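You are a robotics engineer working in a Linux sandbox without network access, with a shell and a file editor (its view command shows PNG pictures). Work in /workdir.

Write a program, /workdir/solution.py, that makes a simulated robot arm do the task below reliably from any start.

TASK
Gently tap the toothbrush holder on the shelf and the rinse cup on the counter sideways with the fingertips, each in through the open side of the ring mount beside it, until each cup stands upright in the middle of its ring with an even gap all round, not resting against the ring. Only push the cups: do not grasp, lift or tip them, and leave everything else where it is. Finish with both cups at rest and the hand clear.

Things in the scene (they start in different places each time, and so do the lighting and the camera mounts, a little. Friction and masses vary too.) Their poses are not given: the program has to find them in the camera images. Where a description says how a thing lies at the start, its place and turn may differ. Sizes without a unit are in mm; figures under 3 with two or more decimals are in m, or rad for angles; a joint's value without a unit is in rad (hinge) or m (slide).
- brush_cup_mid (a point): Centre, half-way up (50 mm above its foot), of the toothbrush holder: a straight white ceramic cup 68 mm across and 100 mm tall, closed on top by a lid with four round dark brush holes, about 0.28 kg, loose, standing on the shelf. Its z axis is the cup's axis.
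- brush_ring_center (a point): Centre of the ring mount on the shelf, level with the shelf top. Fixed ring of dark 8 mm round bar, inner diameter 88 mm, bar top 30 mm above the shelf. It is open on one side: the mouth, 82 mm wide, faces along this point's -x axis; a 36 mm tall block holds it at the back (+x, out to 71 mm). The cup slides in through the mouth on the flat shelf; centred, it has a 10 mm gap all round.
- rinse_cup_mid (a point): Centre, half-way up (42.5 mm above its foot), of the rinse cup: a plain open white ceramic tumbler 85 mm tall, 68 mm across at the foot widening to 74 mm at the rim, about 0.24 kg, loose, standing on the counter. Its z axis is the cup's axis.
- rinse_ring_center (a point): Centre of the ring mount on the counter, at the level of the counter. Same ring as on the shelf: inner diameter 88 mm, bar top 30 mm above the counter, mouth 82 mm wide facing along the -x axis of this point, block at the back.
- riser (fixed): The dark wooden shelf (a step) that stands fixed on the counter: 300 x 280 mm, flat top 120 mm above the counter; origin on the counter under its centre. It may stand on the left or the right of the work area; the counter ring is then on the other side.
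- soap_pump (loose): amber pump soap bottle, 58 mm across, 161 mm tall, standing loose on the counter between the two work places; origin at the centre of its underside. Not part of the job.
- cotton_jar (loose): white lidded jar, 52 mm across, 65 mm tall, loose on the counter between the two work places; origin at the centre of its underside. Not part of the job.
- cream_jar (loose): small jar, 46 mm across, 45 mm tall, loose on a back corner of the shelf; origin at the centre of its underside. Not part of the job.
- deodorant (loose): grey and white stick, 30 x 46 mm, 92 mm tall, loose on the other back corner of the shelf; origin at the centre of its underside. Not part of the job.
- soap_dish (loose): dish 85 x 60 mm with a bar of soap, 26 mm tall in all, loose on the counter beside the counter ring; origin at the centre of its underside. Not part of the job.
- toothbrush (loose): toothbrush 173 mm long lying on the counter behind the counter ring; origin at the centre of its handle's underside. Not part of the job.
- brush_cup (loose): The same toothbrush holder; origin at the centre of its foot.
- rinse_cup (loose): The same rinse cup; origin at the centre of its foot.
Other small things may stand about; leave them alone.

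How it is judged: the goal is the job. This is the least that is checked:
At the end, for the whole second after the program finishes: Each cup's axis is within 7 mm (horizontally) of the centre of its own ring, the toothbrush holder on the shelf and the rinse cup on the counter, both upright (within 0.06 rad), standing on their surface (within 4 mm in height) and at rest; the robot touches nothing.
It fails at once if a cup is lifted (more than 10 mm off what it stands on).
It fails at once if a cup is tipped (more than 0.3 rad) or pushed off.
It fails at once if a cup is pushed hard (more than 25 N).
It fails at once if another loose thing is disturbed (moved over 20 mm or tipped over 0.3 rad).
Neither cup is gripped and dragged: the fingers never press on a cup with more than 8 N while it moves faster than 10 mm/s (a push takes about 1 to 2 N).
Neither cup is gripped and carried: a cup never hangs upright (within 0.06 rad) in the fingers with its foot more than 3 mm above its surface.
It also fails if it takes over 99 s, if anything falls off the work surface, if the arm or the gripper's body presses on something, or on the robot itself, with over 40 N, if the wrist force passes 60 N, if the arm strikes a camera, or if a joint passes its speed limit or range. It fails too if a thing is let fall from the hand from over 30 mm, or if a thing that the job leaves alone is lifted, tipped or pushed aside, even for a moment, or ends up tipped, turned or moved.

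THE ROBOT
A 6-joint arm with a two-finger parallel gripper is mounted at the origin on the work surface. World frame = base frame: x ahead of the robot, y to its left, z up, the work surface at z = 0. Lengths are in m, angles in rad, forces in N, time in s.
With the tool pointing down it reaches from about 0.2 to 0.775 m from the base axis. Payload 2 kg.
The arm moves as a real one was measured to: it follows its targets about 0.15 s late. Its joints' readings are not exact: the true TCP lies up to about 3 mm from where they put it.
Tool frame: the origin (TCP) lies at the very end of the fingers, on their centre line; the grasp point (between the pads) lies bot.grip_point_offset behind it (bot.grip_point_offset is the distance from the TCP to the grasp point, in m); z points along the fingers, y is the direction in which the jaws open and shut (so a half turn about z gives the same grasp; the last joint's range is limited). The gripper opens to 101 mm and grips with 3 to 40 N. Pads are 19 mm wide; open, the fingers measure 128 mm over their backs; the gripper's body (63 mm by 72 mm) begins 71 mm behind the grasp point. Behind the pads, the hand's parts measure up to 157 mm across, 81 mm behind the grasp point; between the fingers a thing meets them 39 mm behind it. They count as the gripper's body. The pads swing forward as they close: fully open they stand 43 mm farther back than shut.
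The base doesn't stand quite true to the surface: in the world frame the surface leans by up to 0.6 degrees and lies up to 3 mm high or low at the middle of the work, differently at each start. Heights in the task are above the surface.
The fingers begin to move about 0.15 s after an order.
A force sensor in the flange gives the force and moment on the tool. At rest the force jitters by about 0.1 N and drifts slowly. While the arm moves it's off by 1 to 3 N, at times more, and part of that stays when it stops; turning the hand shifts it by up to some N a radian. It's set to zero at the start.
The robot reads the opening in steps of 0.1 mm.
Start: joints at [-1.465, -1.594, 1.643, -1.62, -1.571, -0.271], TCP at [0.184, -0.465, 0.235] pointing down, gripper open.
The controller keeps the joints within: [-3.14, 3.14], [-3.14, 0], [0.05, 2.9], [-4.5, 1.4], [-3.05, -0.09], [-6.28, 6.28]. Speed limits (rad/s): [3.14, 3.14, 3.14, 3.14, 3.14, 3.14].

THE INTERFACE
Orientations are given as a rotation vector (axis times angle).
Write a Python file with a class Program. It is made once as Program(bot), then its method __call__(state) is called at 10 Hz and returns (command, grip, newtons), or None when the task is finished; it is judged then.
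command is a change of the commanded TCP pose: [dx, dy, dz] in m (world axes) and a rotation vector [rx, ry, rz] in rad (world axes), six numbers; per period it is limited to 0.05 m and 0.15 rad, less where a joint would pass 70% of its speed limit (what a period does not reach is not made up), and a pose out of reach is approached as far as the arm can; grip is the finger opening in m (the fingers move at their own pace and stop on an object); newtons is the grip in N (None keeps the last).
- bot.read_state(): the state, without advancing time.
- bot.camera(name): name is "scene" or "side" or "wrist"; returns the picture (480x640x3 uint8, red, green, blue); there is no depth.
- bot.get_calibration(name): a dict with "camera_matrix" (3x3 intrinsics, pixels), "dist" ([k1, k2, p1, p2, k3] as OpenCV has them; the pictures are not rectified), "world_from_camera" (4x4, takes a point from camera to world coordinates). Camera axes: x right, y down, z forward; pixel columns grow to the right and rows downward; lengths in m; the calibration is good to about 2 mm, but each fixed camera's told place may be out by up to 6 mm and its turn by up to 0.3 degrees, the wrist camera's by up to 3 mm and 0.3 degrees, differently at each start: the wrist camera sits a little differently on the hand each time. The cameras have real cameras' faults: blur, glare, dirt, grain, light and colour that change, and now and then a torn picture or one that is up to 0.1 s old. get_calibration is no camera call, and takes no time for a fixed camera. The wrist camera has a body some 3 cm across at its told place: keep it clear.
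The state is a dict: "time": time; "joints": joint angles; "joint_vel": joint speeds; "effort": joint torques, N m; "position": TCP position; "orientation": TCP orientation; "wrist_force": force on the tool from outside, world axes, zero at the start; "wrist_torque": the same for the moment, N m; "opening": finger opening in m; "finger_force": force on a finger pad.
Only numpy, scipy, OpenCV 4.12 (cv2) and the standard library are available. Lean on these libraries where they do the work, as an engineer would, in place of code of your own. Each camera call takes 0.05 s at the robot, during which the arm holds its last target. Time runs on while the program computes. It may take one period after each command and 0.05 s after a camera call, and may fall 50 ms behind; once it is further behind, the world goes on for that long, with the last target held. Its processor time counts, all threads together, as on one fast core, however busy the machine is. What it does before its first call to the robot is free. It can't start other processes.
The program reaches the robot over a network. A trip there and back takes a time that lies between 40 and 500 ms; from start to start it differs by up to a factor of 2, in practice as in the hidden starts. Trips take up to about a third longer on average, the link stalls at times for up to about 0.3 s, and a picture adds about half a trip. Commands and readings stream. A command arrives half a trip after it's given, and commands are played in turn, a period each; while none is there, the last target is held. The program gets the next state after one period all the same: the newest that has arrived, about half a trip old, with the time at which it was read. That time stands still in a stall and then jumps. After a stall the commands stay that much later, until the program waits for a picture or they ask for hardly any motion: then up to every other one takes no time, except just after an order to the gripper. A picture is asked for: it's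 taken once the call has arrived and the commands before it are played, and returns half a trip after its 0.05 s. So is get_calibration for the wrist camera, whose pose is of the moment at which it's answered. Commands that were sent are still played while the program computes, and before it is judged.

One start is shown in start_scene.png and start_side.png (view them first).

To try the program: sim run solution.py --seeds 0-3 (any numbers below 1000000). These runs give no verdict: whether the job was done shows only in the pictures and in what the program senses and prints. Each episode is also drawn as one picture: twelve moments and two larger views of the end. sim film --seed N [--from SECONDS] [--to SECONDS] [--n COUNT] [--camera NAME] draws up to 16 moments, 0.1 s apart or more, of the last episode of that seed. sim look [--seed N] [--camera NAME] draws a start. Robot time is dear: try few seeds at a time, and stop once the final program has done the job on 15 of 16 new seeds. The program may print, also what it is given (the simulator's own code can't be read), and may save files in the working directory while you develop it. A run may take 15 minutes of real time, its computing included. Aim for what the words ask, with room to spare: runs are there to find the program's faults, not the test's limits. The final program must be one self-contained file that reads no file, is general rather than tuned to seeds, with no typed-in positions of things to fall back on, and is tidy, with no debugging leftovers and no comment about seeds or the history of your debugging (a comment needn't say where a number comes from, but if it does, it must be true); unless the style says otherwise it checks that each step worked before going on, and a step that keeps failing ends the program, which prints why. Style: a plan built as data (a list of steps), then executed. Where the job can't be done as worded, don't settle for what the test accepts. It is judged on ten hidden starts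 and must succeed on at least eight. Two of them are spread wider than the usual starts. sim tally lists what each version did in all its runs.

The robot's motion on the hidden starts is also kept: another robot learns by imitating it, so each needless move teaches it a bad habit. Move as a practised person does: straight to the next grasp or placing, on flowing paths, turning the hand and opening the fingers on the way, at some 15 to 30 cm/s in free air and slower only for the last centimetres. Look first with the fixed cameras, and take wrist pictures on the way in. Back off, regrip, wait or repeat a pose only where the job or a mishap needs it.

View /workdir/start_scene.png

View /workdir/start_side.png

```bash
cd /workdir; ls -la; sim --help; sim run --help; sim look --help; sim film --help; nproc; python3 -c "import cv2,scipy,numpy;print(cv2.__version__,scipy.__version__,numpy.__version__)"
```

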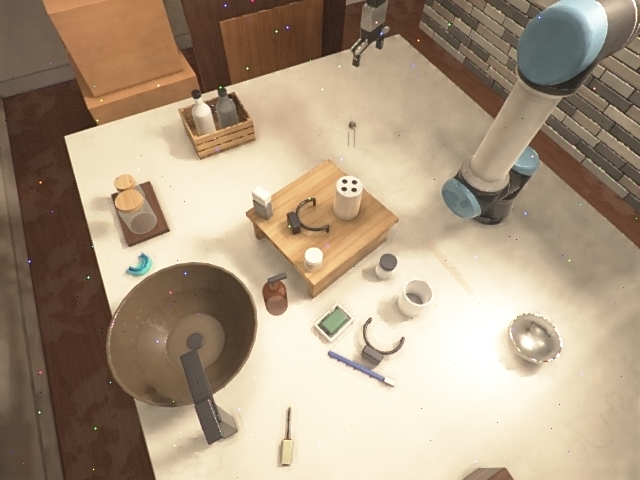

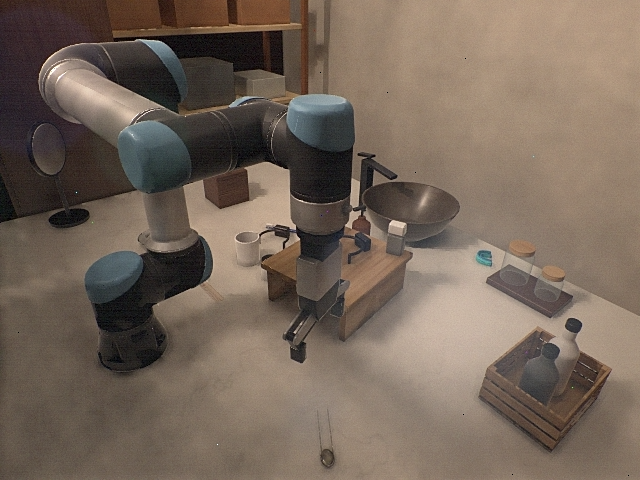

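```text
total 920
drwxr-xr-x  3 agent agent   4096 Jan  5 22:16 .
drwxr-xr-x 23 root  root    4096 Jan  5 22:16 ..
drwxr-xr-x  2 agent agent   4096 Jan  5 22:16 pics
-rw-r--r--  1 agent agent 416476 Jan  1  1970 start_scene.png
-rw-r--r--  1 agent agent 510702 Jan  1  1970 start_side.png
usage: sim [-h] {run,look,film,tally} ...

positional arguments:
  {run,look,film,tally}

options:
  -h, --help            show this help message and exit
usage: sim run [-h] [--seeds SEEDS] [--film] program

positional arguments:
  program

options:
  -h, --help     show this help message and exit
  --seeds SEEDS
  --film
usage: sim look [-h] [--seed SEED] [--camera CAMERA]

options:
  -h, --help       show this help message and exit
  --seed SEED
  --camera CAMERA
usage: sim film [-h] [--seed SEED] [--from START] [--to STOP] [--n N]
                [--camera CAMERA]

options:
  -h, --help       show this help message and exit
  --seed SEED
  --from START
  --to STOP
  --n N
  --camera CAMERA
4
4.12.0 1.16.1 2.3.5
```

```bash
cd /workdir; for s in 1 2 3 4 5 6; do sim look --seed $s; done; sim look --seed 1 --camera wrist; ls pics
```

```text
picture: /workdir/pics/look_1.png
picture: /workdir/pics/look_2.png
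picture: /workdir/pics/look_3.png
picture: /workdir/pics/look_4.png
picture: /workdir/pics/look_5.png
picture: /workdir/pics/look_6.png
picture: /workdir/pics/look_7.png
look_1.png
look_2.png
look_3.png
look_4.png
look_5.png
look_6.png
look_7.png
```

```bash
cd /workdir; python3 -c "
import cv2,numpy as np
im=[cv2.imread(f'pics/look_{i}.png') for i in range(1,8)]
print([i.shape for i in im])
cv2.imwrite('m.png',np.vstack([np.hstack(im[0:3]),np.hstack(im[3:6])]))"
```

View /workdir/m.png

View /workdir/pics/look_7.png

```text
[(480, 640, 3), (480, 640, 3), (480, 640, 3), (480, 640, 3), (480, 640, 3), (480, 640, 3), (480, 640, 3)]
```

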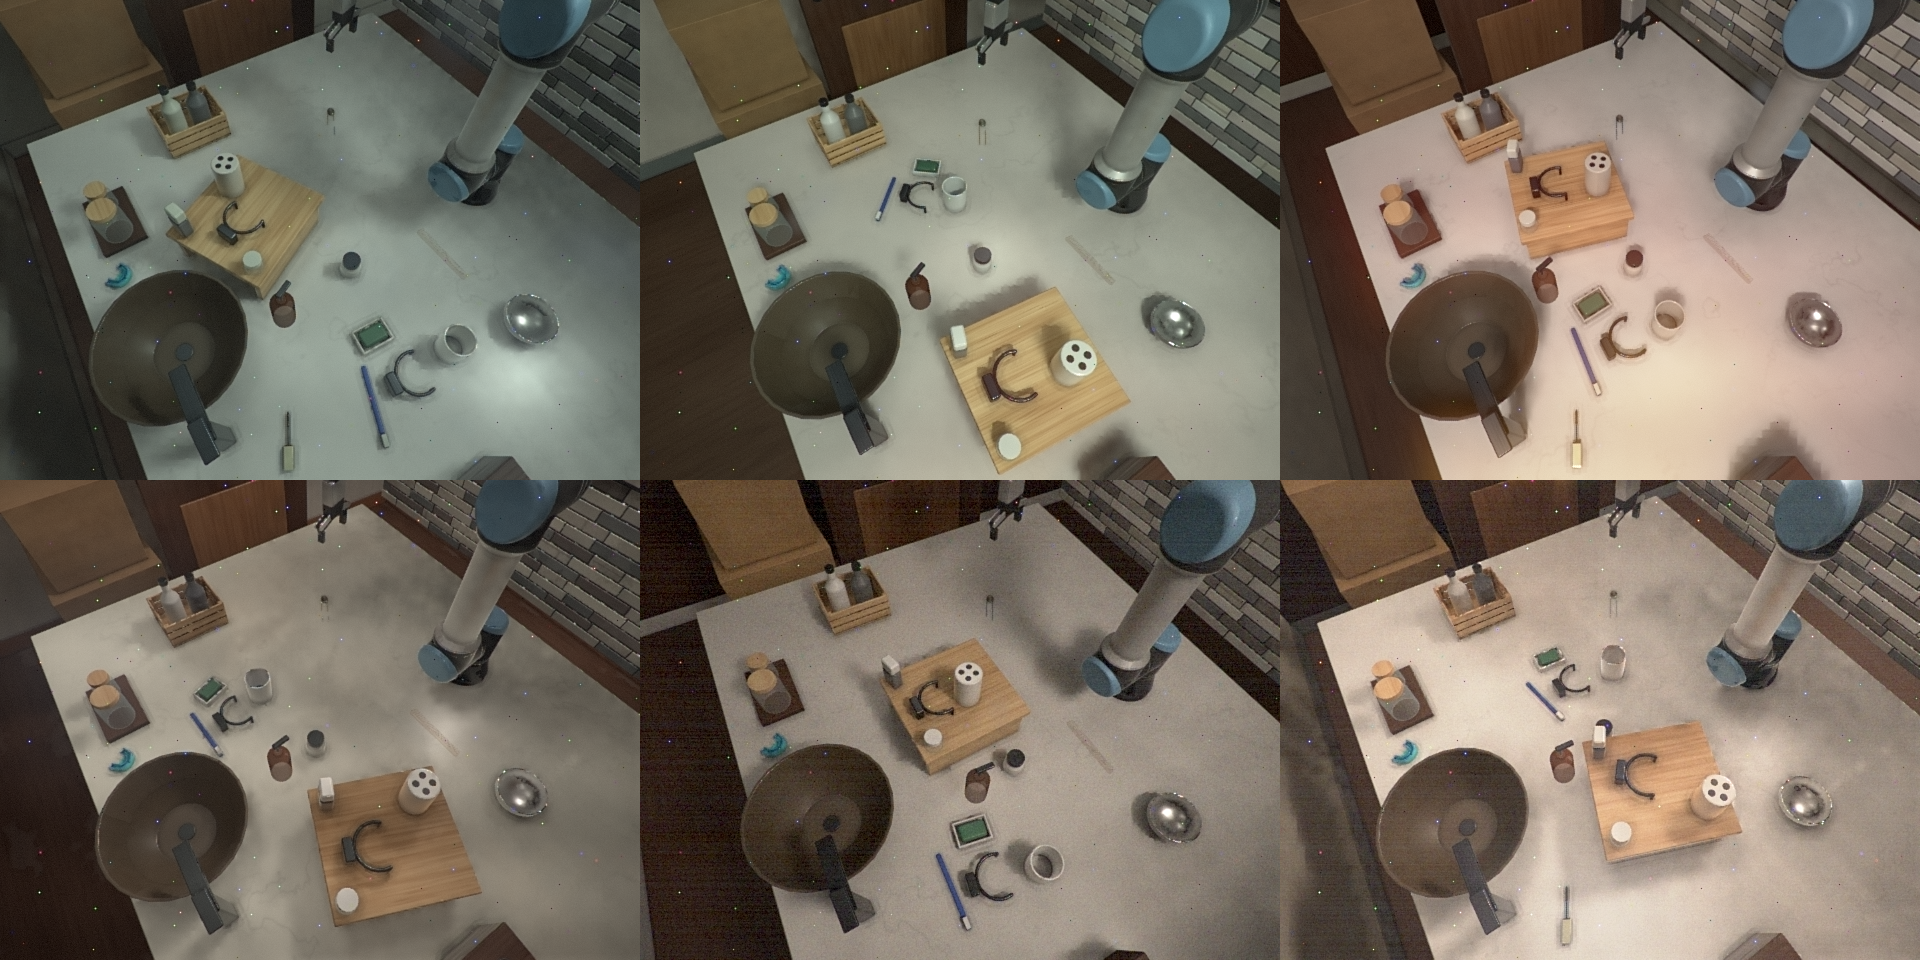

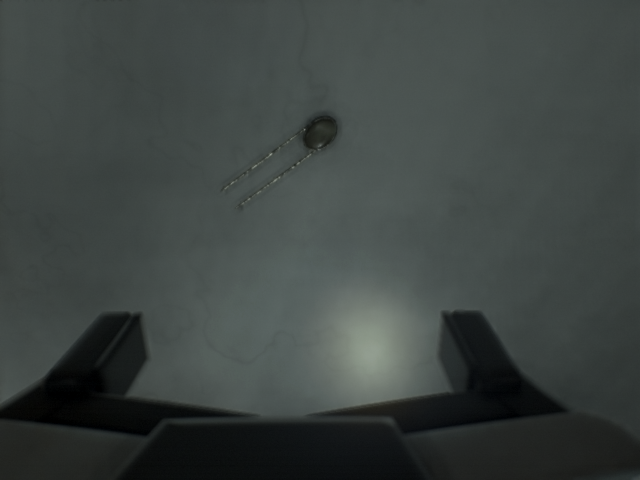

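```bash
cd /workdir; mkdir -p data; cat > grab.py <<'E'
import numpy as np, pickle, time, os
class Program:
    def __init__(s,bot):
        s.bot=bot
    def __call__(s,st):
        b=s.bot; d={'st':st}
        for n in ('scene','side','wrist'):
            d[n]=(b.camera(n),b.get_calibration(n)); print(n,b.read_state()['time'])
        d['scene2']=(b.camera('scene'),b.get_calibration('scene'))
        k='%08d'%int(abs(d['scene'][1]['world_from_camera'][0][3])*1e7)
        print('KEY',k)
        pickle.dump(d,open(f'/workdir/data/g_{k}.pkl','wb'))
        return None
E
time sim run grab.py --seeds 0-3; ls data; python3 -c "
import pickle,glob,numpy as np
np.set_printoptions(precision=4,suppress=True)
for f in sorted(glob.glob('data/g*'))[:2]:
    d=pickle.load(open(f,'rb'));print(d['st'])
    for n in ('scene','side','wrist'):print(n,d[n][1])
"
```

```text
seed 0: ran (2.53 s)
  peaks (forces smoothed over 0.04 s; joint_speed as a share of its limit): {'wrist_N': 0.03, 'joint_speed': 0.0}
  printed:
    scene 0.1917
    side 0.4583
    wrist 0.875
    KEY 07892812
seed 1: ran (2.29 s)
  peaks (forces smoothed over 0.04 s; joint_speed as a share of its limit): {'wrist_N': 0.04, 'joint_speed': 0.0}
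  printed:
    scene 0.1583
    side 0.3917
    wrist 0.7167
    KEY 07995028
seed 2: ran (2.71 s)
  peaks (forces smoothed over 0.04 s; joint_speed as a share of its limit): {'wrist_N': 0.03, 'joint_speed': 0.0}
  printed:
    scene 0.2167
    side 0.5083
    wrist 1.0
    KEY 08067542
seed 3: ran (2.55 s)
  peaks (forces smoothed over 0.04 s; joint_speed as a share of its limit): {'wrist_N': 0.02, 'joint_speed': 0.0}
  printed:
    scene 0.2
    side 0.475
    wrist 0.9
    KEY 07982589
4 run
g_07892812.pkl
g_07982589.pkl
g_07995028.pkl
g_08067542.pkl
{'time': 0.0, 'joints': array([-1.4653, -1.5939,  1.6434, -1.6203, -1.5708, -0.2713]), 'joint_vel': array([ 0.0008, -0.001 , -0.003 ,  0.0001, -0.0023,  0.0001]), 'effort': array([ -0.0862, -21.2015, -22.5215,  -2.414 ,  -0.0024,   0.0033]), 'position': array([ 0.184 , -0.4649,  0.235 ]), 'orientation': array([-2.5982,  1.7661,  0.    ]), 'wrist_force': array([0., 0., 0.]), 'wrist_torque': array([-0.0001, -0.0012,  0.0007]), 'finger_force': 0.0, 'opening': 0.100837}
scene {'camera_matrix': array([[380.72,   0.  , 312.84],
       [  0.  , 380.34, 238.35],
       [  0.  ,   0.  ,   1.  ]]), 'dist': array([0., 0., 0., 0., 0.]), 'world_from_camera': array([[-0.8632,  0.4344, -0.2572,  0.7893],
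       [ 0.5047,  0.7532, -0.422 ,  0.3538],
       [ 0.0104, -0.4941, -0.8694,  0.9627],
       [ 0.    ,  0.    ,  0.    ,  1.    ]])}
side {'camera_matrix': array([[431.4   ,   0.    , 329.1467],
       [  0.    , 430.9333, 240.1   ],
       [  0.    ,   0.    ,   1.    ]]), 'dist': array([-0.0546,  0.0641,  0.0003, -0.    , -0.0207]), 'world_from_camera': array([[ 0.764 , -0.3129,  0.5642, -0.1112],
       [-0.6452, -0.376 ,  0.6651, -0.8597],
       [ 0.0041, -0.8722, -0.4892,  0.6994],
       [ 0.    ,  0.    ,  0.    ,  1.    ]])}
wrist {'camera_matrix': array([[439.87,   0.  , 321.76],
       [  0.  , 439.87, 242.41],
       [  0.  ,   0.  ,   1.  ]]), 'dist': array([0.1078, 0.    , 0.    , 0.    , 0.    ]), 'world_from_camera': array([[-0.9295, -0.3398, -0.1432,  0.2093],
       [-0.3687,  0.856 ,  0.3624, -0.5508],
       [-0.0006,  0.3896, -0.921 ,  0.4081],
       [ 0.    ,  0.    ,  0.    ,  1.    ]])}
{'time': 0.0, 'joints': array([-1.4653, -1.5939,  1.6434, -1.6203, -1.5708, -0.2713]), 'joint_vel': array([-0.0007,  0.0016, -0.0002,  0.0009, -0.0004, -0.0015]), 'effort': array([ -0.2439, -21.3871, -22.5127,  -2.3981,  -0.014 ,  -0.0012]), 'position': array([ 0.184 , -0.4649,  0.235 ]), 'orientation': array([-2.5982,  1.7661, -0.    ]), 'wrist_force': array([0., 0., 0.]), 'wrist_torque': array([-0.0111,  0.0017,  0.0085]), 'finger_force': 0.0, 'opening': 0.100837}
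scene {'camera_matrix': array([[380.72,   0.  , 312.84],
       [  0.  , 380.34, 238.35],
       [  0.  ,   0.  ,   1.  ]]), 'dist': array([0., 0., 0., 0., 0.]), 'world_from_camera': array([[-0.8517,  0.4593, -0.2523,  0.7983],
       [ 0.5239,  0.7354, -0.4298,  0.3471],
       [-0.0119, -0.4983, -0.8669,  0.9462],
       [ 0.    ,  0.    ,  0.    ,  1.    ]])}
side {'camera_matrix': array([[431.4   ,   0.    , 329.1467],
       [  0.    , 430.9333, 240.1   ],
       [  0.    ,   0.    ,   1.    ]]), 'dist': array([-0.0546,  0.0641,  0.0003, -0.    , -0.0207]), 'world_from_camera': array([[ 0.7508, -0.3076,  0.5845, -0.1387],
       [-0.6603, -0.3734,  0.6516, -0.8339],
       [ 0.0178, -0.8752, -0.4835,  0.6904],
       [ 0.    ,  0.    ,  0.    ,  1.    ]])}
wrist {'camera_matrix': array([[439.87,   0.  , 321.76],
       [  0.  , 439.87, 242.41],
       [  0.  ,   0.  ,   1.  ]]), 'dist': array([0.1078, 0.    , 0.    , 0.    , 0.    ]), 'world_from_camera': array([[-0.9295, -0.3398, -0.1432,  0.2093],
       [-0.3687,  0.856 ,  0.3624, -0.5508],
       [-0.0006,  0.3896, -0.921 ,  0.4081],
       [ 0.    ,  0.    ,  0.    ,  1.    ]])}

real	0m11.363s
user	0m0.045s
sys	0m0.010s
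```

```bash
cd /workdir; cat > ortho.py <<'E'
import pickle,glob,numpy as np,cv2
from scipy.spatial.transform import Rotation as R
np.set_printoptions(precision=4,suppress=True)
def proj(c,P):
    T=np.linalg.inv(c['world_from_camera'])
    return cv2.projectPoints(P.reshape(-1,3),cv2.Rodrigues(T[:3,:3])[0],T[:3,3],c['camera_matrix'],c['dist'])[0].reshape(P.shape[:-1]+(2,)).astype(np.float32)
rows=[]
for f in sorted(glob.glob('data/g*'))[:4]:
    d=pickle.load(open(f,'rb'));st=d['st']
    T=np.eye(4);T[:3,:3]=R.from_rotvec(st['orientation']).as_matrix();T[:3,3]=st['position']
    print(T);print(np.linalg.inv(T)@d['wrist'][1]['world_from_camera'])
    r=[]
    for z in (.026,.146):
        X,Y=np.meshgrid(np.arange(.9,.15,-.002),np.arange(.5,-.5,-.002),indexing='ij')
        m=proj(d['scene'][1],np.dstack([X,Y,X*0+z]))
        r.append(cv2.remap(d['scene'][0][...,::-1].copy(),m,None,cv2.INTER_CUBIC))
    rows.append(np.vstack(r))
cv2.imwrite('m.png',np.hstack(rows))
E
python3 ortho.py
```

View /workdir/m.png

```text
[[ 0.368  -0.9298 -0.      0.184 ]
 [-0.9298 -0.368   0.     -0.4649]
 [-0.      0.     -1.      0.235 ]
 [ 0.      0.      0.      1.    ]]
[[ 0.0008 -0.921  -0.3896  0.0892]
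 [ 1.      0.001  -0.0002  0.008 ]
 [ 0.0006 -0.3896  0.921  -0.1732]
 [ 0.      0.      0.      1.    ]]
[[ 0.3679 -0.9298  0.      0.184 ]
 [-0.9298 -0.3679 -0.     -0.4649]
 [ 0.     -0.     -1.      0.235 ]
 [ 0.      0.      0.      1.    ]]
[[ 0.0008 -0.921  -0.3896  0.0892]
 [ 1.      0.001  -0.0002  0.008 ]
 [ 0.0006 -0.3896  0.921  -0.1731]
 [ 0.      0.      0.      1.    ]]
[[ 0.3679 -0.9298 -0.      0.184 ]
 [-0.9298 -0.3679 -0.     -0.4649]
 [ 0.      0.     -1.      0.235 ]
 [ 0.      0.      0.      1.    ]]
[[ 0.0008 -0.921  -0.3896  0.0892]
 [ 1.      0.001  -0.0002  0.008 ]
 [ 0.0006 -0.3896  0.921  -0.1731]
 [ 0.      0.      0.      1.    ]]
[[ 0.368  -0.9298 -0.      0.184 ]
 [-0.9298 -0.368   0.     -0.4649]
 [-0.      0.     -1.      0.235 ]
 [ 0.      0.      0.      1.    ]]
[[ 0.0008 -0.921  -0.3896  0.0892]
 [ 1.      0.001  -0.0002  0.008 ]
 [ 0.0006 -0.3896  0.921  -0.1732]
 [ 0.      0.      0.      1.    ]]
```

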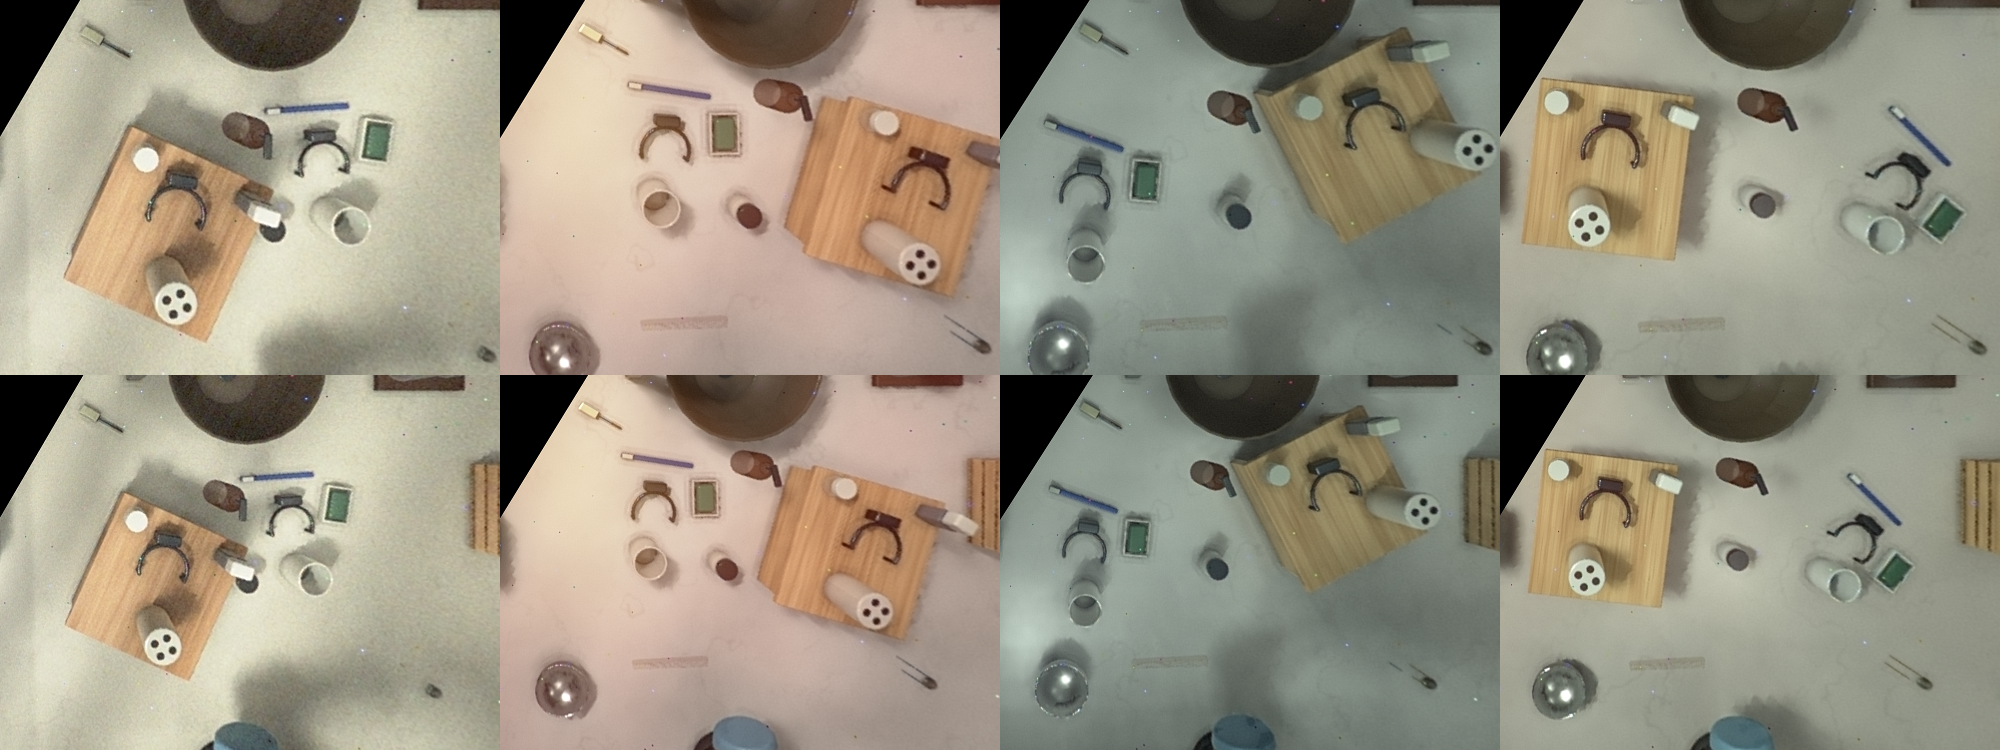

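```bash
cd /workdir; cat > grab.py <<'E'
import numpy as np, pickle
class Program:
    def __init__(s,bot):
        s.bot=bot
    def __call__(s,st):
        b=s.bot; d={'st':st}
        for n in ('scene','side'):
            d[n]=(b.camera(n),b.get_calibration(n))
        k='%08d'%int(abs(d['scene'][1]['world_from_camera'][0][3])*1e7)
        print('KEY',k,b.grip_point_offset)
        pickle.dump(d,open(f'/workdir/data/g_{k}.pkl','wb'))
        return None
E
sim run grab.py --seeds 4-31 > grab.log; head -5 grab.log; python3 - <<'E'
import re,os
t=open('grab.log').read()
m=re.findall(r'seed (\d+):.*?KEY (\d+)',t,re.S)+[(0,'07892812'),(1,'07995028'),(2,'08067542'),(3,'07982589')]
for s,k in m: os.rename(f'data/g_{k}.pkl','data/s_%03d.pkl'%int(s))
print(re.findall(r'ran \((.*?) s',t))
E
cat > ortho.py <<'E'
import pickle,glob,numpy as np,cv2
def proj(c,P):
    T=np.linalg.inv(c['world_from_camera'])
    return cv2.projectPoints(P.reshape(-1,3),cv2.Rodrigues(T[:3,:3])[0],T[:3,3],c['camera_matrix'],c['dist'])[0].reshape(P.shape[:-1]+(2,)).astype(np.float32)
r=[]
for f in sorted(glob.glob('data/s_*'))[2:32]:
    d=pickle.load(open(f,'rb'))
    X,Y=np.meshgrid(np.arange(.85,.15,-.003),np.arange(.55,-.6,-.003),indexing='ij')
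    m=proj(d['scene'][1],np.dstack([X,Y,X*0+.026]))
    r.append(cv2.putText(cv2.remap(d['scene'][0][...,::-1].copy(),m,None,cv2.INTER_CUBIC),f[7:10],(2,15),0,.5,(0,255,255)))
cv2.imwrite('m.png',np.vstack([np.hstack(r[i:i+5]) for i in range(0,30,5)]))
E
python3 ortho.py
```

View /workdir/m.png

```text
seed 4: ran (1.73 s)
  peaks (forces smoothed over 0.04 s; joint_speed as a share of its limit): {'wrist_N': 0.02, 'joint_speed': 0.0}
  printed:
    KEY 08107674 0.015
seed 5: ran (1.69 s)
['1.73', '1.69', '1.82', '1.82', '1.82', '1.78', '1.77', '1.84', '1.8', '1.96', '1.73', '1.69', '1.8', '1.7', '1.87', '1.77', '1.87', '1.67', '1.9', '1.81', '1.84', '1.86', '1.72', '1.78', '1.7', '1.82', '1.88', '1.82']
```

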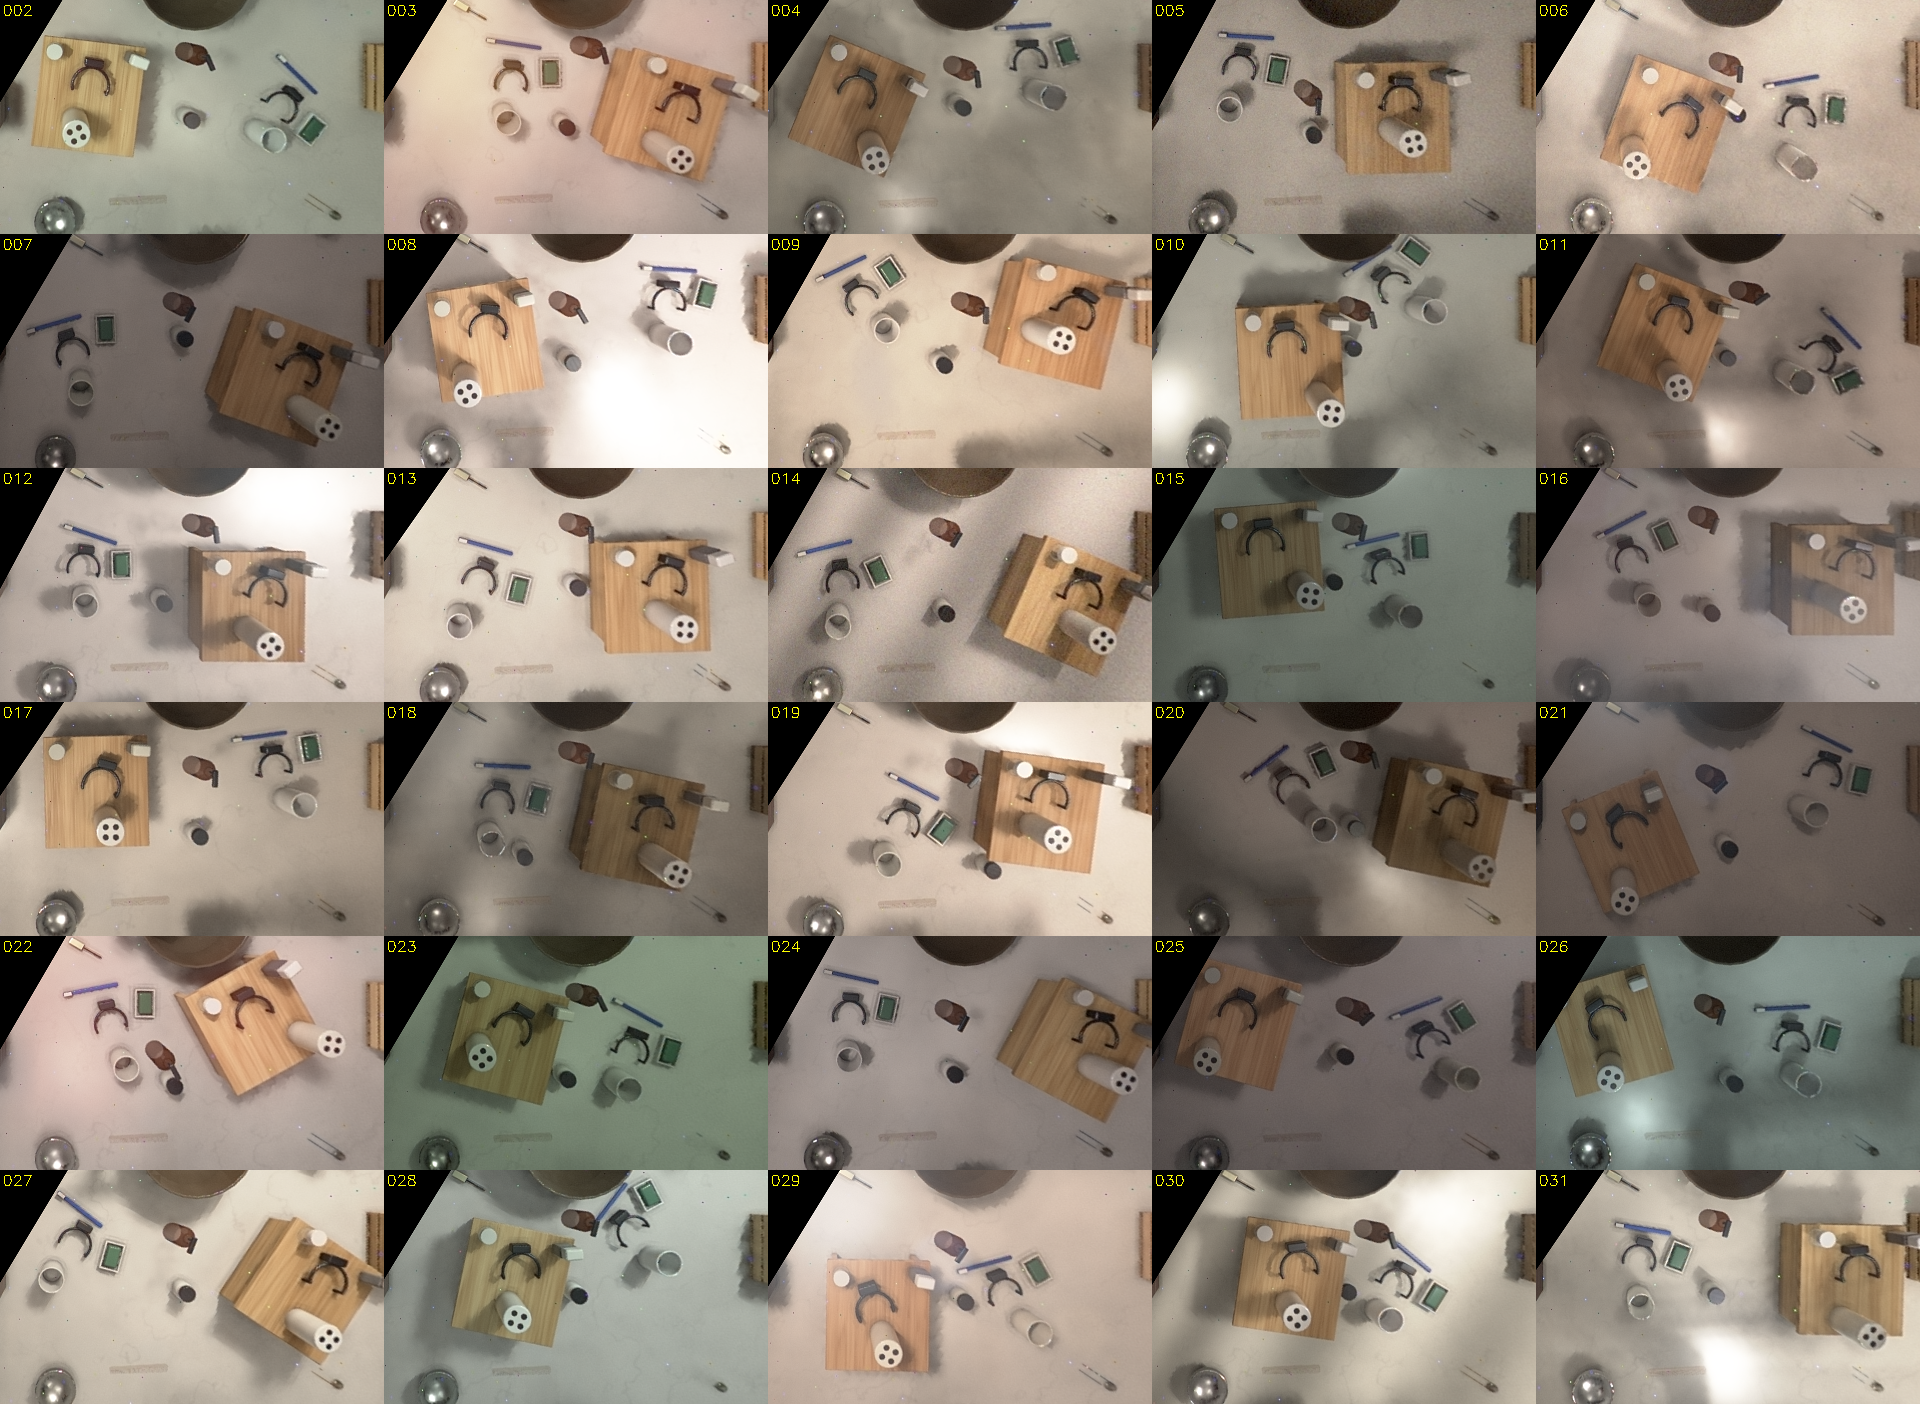

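```bash
cd /workdir; cat > vis.py <<'E'
import numpy as np, cv2
from scipy.optimize import least_squares
from scipy.spatial.transform import Rotation

RING_R, BAR_R, BAR_Z = 0.048, 0.004, 0.026
SHELF_Z = 0.120

def unit(a):
    return np.stack([np.cos(a), np.sin(a)], -1)

def lift(xy, z):
    xy = np.asarray(xy, float)
    return np.concatenate([xy, np.broadcast_to(z, xy.shape[:-1])[..., None]], -1)

class View:
    def __init__(self, rgb, cal, pose=None):
        self.rgb = rgb
        self.K = np.asarray(cal['camera_matrix'], float)
        self.dist = np.asarray(cal['dist'], float)
        pose = np.asarray(cal['world_from_camera'] if pose is None else pose)
        self.R, self.eye = pose[:3, :3], pose[:3, 3]
        self.rgb = cv2.undistort(rgb, self.K, self.dist) if self.dist.any() else rgb
        grey = cv2.cvtColor(self.rgb, cv2.COLOR_RGB2GRAY).astype(np.float32)
        self.log = np.log(cv2.GaussianBlur(grey, (0, 0), 0.6) + 8)
    def project(self, P):
        c = (P - self.eye) @ self.R
        return c[..., :2] / c[..., 2:] * self.K.diagonal()[:2] + self.K[:2, 2]
    def sample(self, px, img=None):
        return cv2.remap(self.log if img is None else img, px.astype(np.float32), None, cv2.INTER_LINEAR, borderMode=cv2.BORDER_REPLICATE)

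def grid(lo, hi, step):
    return np.stack(np.meshgrid(np.arange(lo[0], hi[0], step), np.arange(lo[1], hi[1], step), indexing='ij'), -1)

def shifted(img, off):
    M = np.float32([[1, 0, -off[1]], [0, 1, -off[0]]])
    return cv2.warpAffine(img, M, img.shape[1::-1], borderMode=cv2.BORDER_REPLICATE)

def ring_map(view, z, G, step):
    top = view.sample(view.project(lift(G, z + BAR_Z)))
    ang = np.radians(np.arange(-180, 180, 10))
    ridge = []
    for n in unit(ang):
        a, b, c = (shifted(top, n * (RING_R + d) / step) for d in (-0.008, 0, 0.008))
        ridge.append(np.clip((np.minimum(a, c) - b) / 0.15, -0.3, 1))
    yaws = np.radians(np.arange(-80, 81, 5))
    rel = np.abs((ang[None] - yaws[:, None] + np.pi) % (2 * np.pi) - np.pi)
    W = np.where(rel < np.radians(18), 0, np.where(rel < np.radians(113), 1, -0.5)).astype(np.float32)
    W /= (W > 0).sum(1, keepdims=True)
    S = np.tensordot(W, np.array(ridge), 1)
    return S.max(0), yaws[S.argmax(0)]
E
cat > t1.py <<'E'
from vis import *
import pickle,glob,time
G=grid((.3,-.55),(.85,.55),.002)
tiles=[]
for f in sorted(glob.glob('data/s_*')):
    d=pickle.load(open(f,'rb')); t=time.process_time(); v=View(*d['scene']); o=f[7:10]
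    for z in (0,.12):
        S,Y=ring_map(v,z,G,.002)
        for k in range(3):
            i=np.unravel_index(S.argmax(),S.shape); o+=' | %.2f (%.3f %.3f %3.0f)'%(S[i],*G[i],np.degrees(Y[i])) if k<2 else ' %.2f ||'%S[i]
            if k==0 and len(tiles)<24:
                g=grid((-.22,-.12),(.1,.12),.001)[::-1,::-1]; c,s=unit(Y[i]); g=g@np.array([[c,s],[-s,c]])+G[i]
                tiles.append(v.sample(v.project(lift(g,z+.026)),v.rgb)[...,::-1])
            S[np.linalg.norm(G-G[i],axis=-1)<.08]=0
    print(o,'%.2f'%(time.process_time()-t))
cv2.imwrite('m.png',np.vstack([np.hstack(tiles[i:i+8]) for i in range(0,24,8)]))
E
python3 t1.py
```

View /workdir/m.png

```text
000 | 1.09 (0.570 -0.146  15) | 0.77 (0.480 0.148 -15) 0.52 || | 0.89 (0.514 0.172  -5) | 0.63 (0.590 -0.086  70) 0.51 || 1.07
001 | 1.04 (0.506 0.332 -10) | 0.76 (0.652 -0.248   5) 0.46 || | 0.87 (0.664 -0.170  35) | 0.56 (0.538 0.328  80) 0.49 || 1.06
002 | 1.00 (0.526 -0.292 -45) | 0.77 (0.604 0.274 -45) 0.53 || | 1.05 (0.622 0.288  -5) | 0.56 (0.560 -0.210  75) 0.55 || 0.99
003 | 1.03 (0.600 0.168   5) | 0.85 (0.526 -0.344 -30) 0.52 || | 0.93 (0.554 -0.252 -15) | 0.59 (0.618 0.190  65) 0.43 || 1.01
004 | 0.94 (0.662 -0.236   5) | 0.71 (0.414 0.244  20) 0.63 || | 1.03 (0.600 0.298 -20) | 0.57 (0.458 0.266 -75) 0.54 || 1.09
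005 | 1.06 (0.640 0.288 -10) | 0.73 (0.694 0.216  45) 0.68 || | 0.91 (0.574 -0.130   5) | 0.70 (0.652 0.294  65) 0.53 || 1.13
006 | 0.98 (0.488 -0.234  -5) | 0.60 (0.496 0.126  75) 0.45 || | 1.02 (0.526 0.150 -35) | 0.58 (0.442 0.276 -75) 0.57 || 1.10
007 | 1.01 (0.492 0.334  10) | 0.77 (0.446 -0.360 -65) 0.60 || | 1.01 (0.482 -0.260 -25) | 0.56 (0.522 0.338 -75) 0.49 || 1.02
008 | 0.94 (0.638 -0.304   5) | 0.68 (0.568 0.236 -55) 0.55 || | 1.04 (0.594 0.258  -5) | 0.62 (0.676 -0.210 -65) 0.59 || 1.08
009 | 1.05 (0.646 0.266  35) | 0.69 (0.618 -0.378 -75) 0.60 || | 0.97 (0.634 -0.272 -35) | 0.67 (0.664 0.282 -55) 0.52 || 1.06
010 | 1.02 (0.688 -0.178  55) | 0.70 (0.516 0.144 -65) 0.53 || | 0.91 (0.550 0.174  15) | 0.62 (0.698 -0.104 -75) 0.53 || 1.02
011 | 0.96 (0.482 -0.300 -55) | 0.62 (0.596 0.140  -5) 0.45 || | 1.07 (0.610 0.174 -15) | 0.53 (0.522 -0.204 -45) 0.43 || 1.04
012 | 1.02 (0.552 0.302 -10) | 0.56 (0.480 -0.250  25) 0.49 || | 0.86 (0.510 -0.168 -15) | 0.56 (0.582 -0.112 -55) 0.54 || 0.98
013 | 1.01 (0.506 0.268 -20) | 0.76 (0.516 -0.302 -35) 0.50 || | 0.94 (0.548 -0.214  -5) | 0.55 (0.538 0.278   5) 0.49 || 0.99
014 | 1.06 (0.504 0.330  10) | 0.70 (0.562 0.398 -45) 0.58 || | 0.93 (0.510 -0.294  -5) | 0.54 (0.538 0.338  15) 0.53 || 1.02
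015 | 0.98 (0.536 -0.156  15) | 0.68 (0.494 0.104 -15) 0.67 || | 1.00 (0.640 0.228  10) | 0.59 (0.692 0.304 -35) 0.57 || 1.02
016 | 1.04 (0.568 0.266  15) | 0.52 (0.610 0.348 -25) 0.51 || | 0.94 (0.588 -0.304  -5) | 0.59 (0.680 0.246  75) 0.47 || 1.05
017 | 0.98 (0.652 -0.276  15) | 0.64 (0.610 0.246 -15) 0.51 || | 1.04 (0.626 0.258  -5) | 0.52 (0.706 -0.116 -45) 0.48 || 1.02
018 | 1.04 (0.544 0.212 -10) | 0.65 (0.496 -0.262   5) 0.58 || | 0.86 (0.526 -0.178   5) | 0.60 (0.630 0.176 -75) 0.51 || 1.04
019 | 0.98 (0.484 0.146 -35) | 0.61 (0.572 -0.290   5) 0.60 || | 1.05 (0.596 -0.208  -5) | 0.67 (0.566 0.128 -75) 0.50 || 1.20
020 | 1.03 (0.584 0.128  30) | 0.59 (0.522 -0.372 -35) 0.54 || | 0.99 (0.550 -0.274 -15) | 0.57 (0.620 0.170 -25) 0.46 || 1.07
021 | 1.00 (0.628 -0.314 -15) | 0.70 (0.466 0.278  75) 0.56 || | 0.97 (0.504 0.280  25) | 0.56 (0.722 -0.178 -75) 0.54 || 1.12
022 | 0.96 (0.584 0.218  15) | 0.66 (0.626 -0.212  -5) 0.47 || | 0.99 (0.642 -0.136  35) | 0.64 (0.652 0.316 -35) 0.51 || 1.04
023 | 0.94 (0.504 -0.190 -15) | 0.63 (0.572 0.158 -65) 0.50 || | 0.99 (0.598 0.194 -25) | 0.57 (0.576 -0.162 -65) 0.49 || 1.10
024 | 1.03 (0.606 0.308  -5) | 0.70 (0.552 -0.442 -25) 0.58 || | 1.03 (0.578 -0.334  -5) | 0.57 (0.686 0.278 -75) 0.46 || 0.99
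025 | 0.86 (0.524 -0.294  35) | 0.71 (0.618 0.286 -65) 0.58 || | 1.02 (0.636 0.308 -25) | 0.54 (0.598 -0.126 -35) 0.49 || 0.89
026 | 0.96 (0.520 -0.220   5) | 0.73 (0.594 0.344  45) 0.71 || | 0.97 (0.616 0.336  30) | 0.61 (0.616 -0.170 -65) 0.57 || 1.09
027 | 1.00 (0.630 0.328 -30) | 0.71 (0.520 -0.440 -35) 0.56 || | 0.74 (0.550 -0.326 -15) | 0.64 (0.642 0.332   5) 0.51 || 1.01
028 | 0.96 (0.666 -0.196  55) | 0.71 (0.752 -0.184   5) 0.62 || | 1.00 (0.580 0.172  -5) | 0.60 (0.746 -0.108  -5) 0.52 || 1.10
029 | 0.96 (0.480 -0.160  35) | 0.52 (0.432 0.236  45) 0.49 || | 0.95 (0.482 0.246  25) | 0.51 (0.570 -0.100 -65) 0.42 || 1.06
030 | 0.97 (0.508 -0.180 -15) | 0.76 (0.564 0.106 -45) 0.48 || | 1.06 (0.584 0.144  10) | 0.66 (0.480 0.170 -55) 0.62 || 0.99
031 | 1.06 (0.578 0.242  -5) | 0.60 (0.552 -0.420   5) 0.59 || | 0.96 (0.574 -0.318   5) | 0.61 (0.642 0.226 -65) 0.49 || 1.00
```

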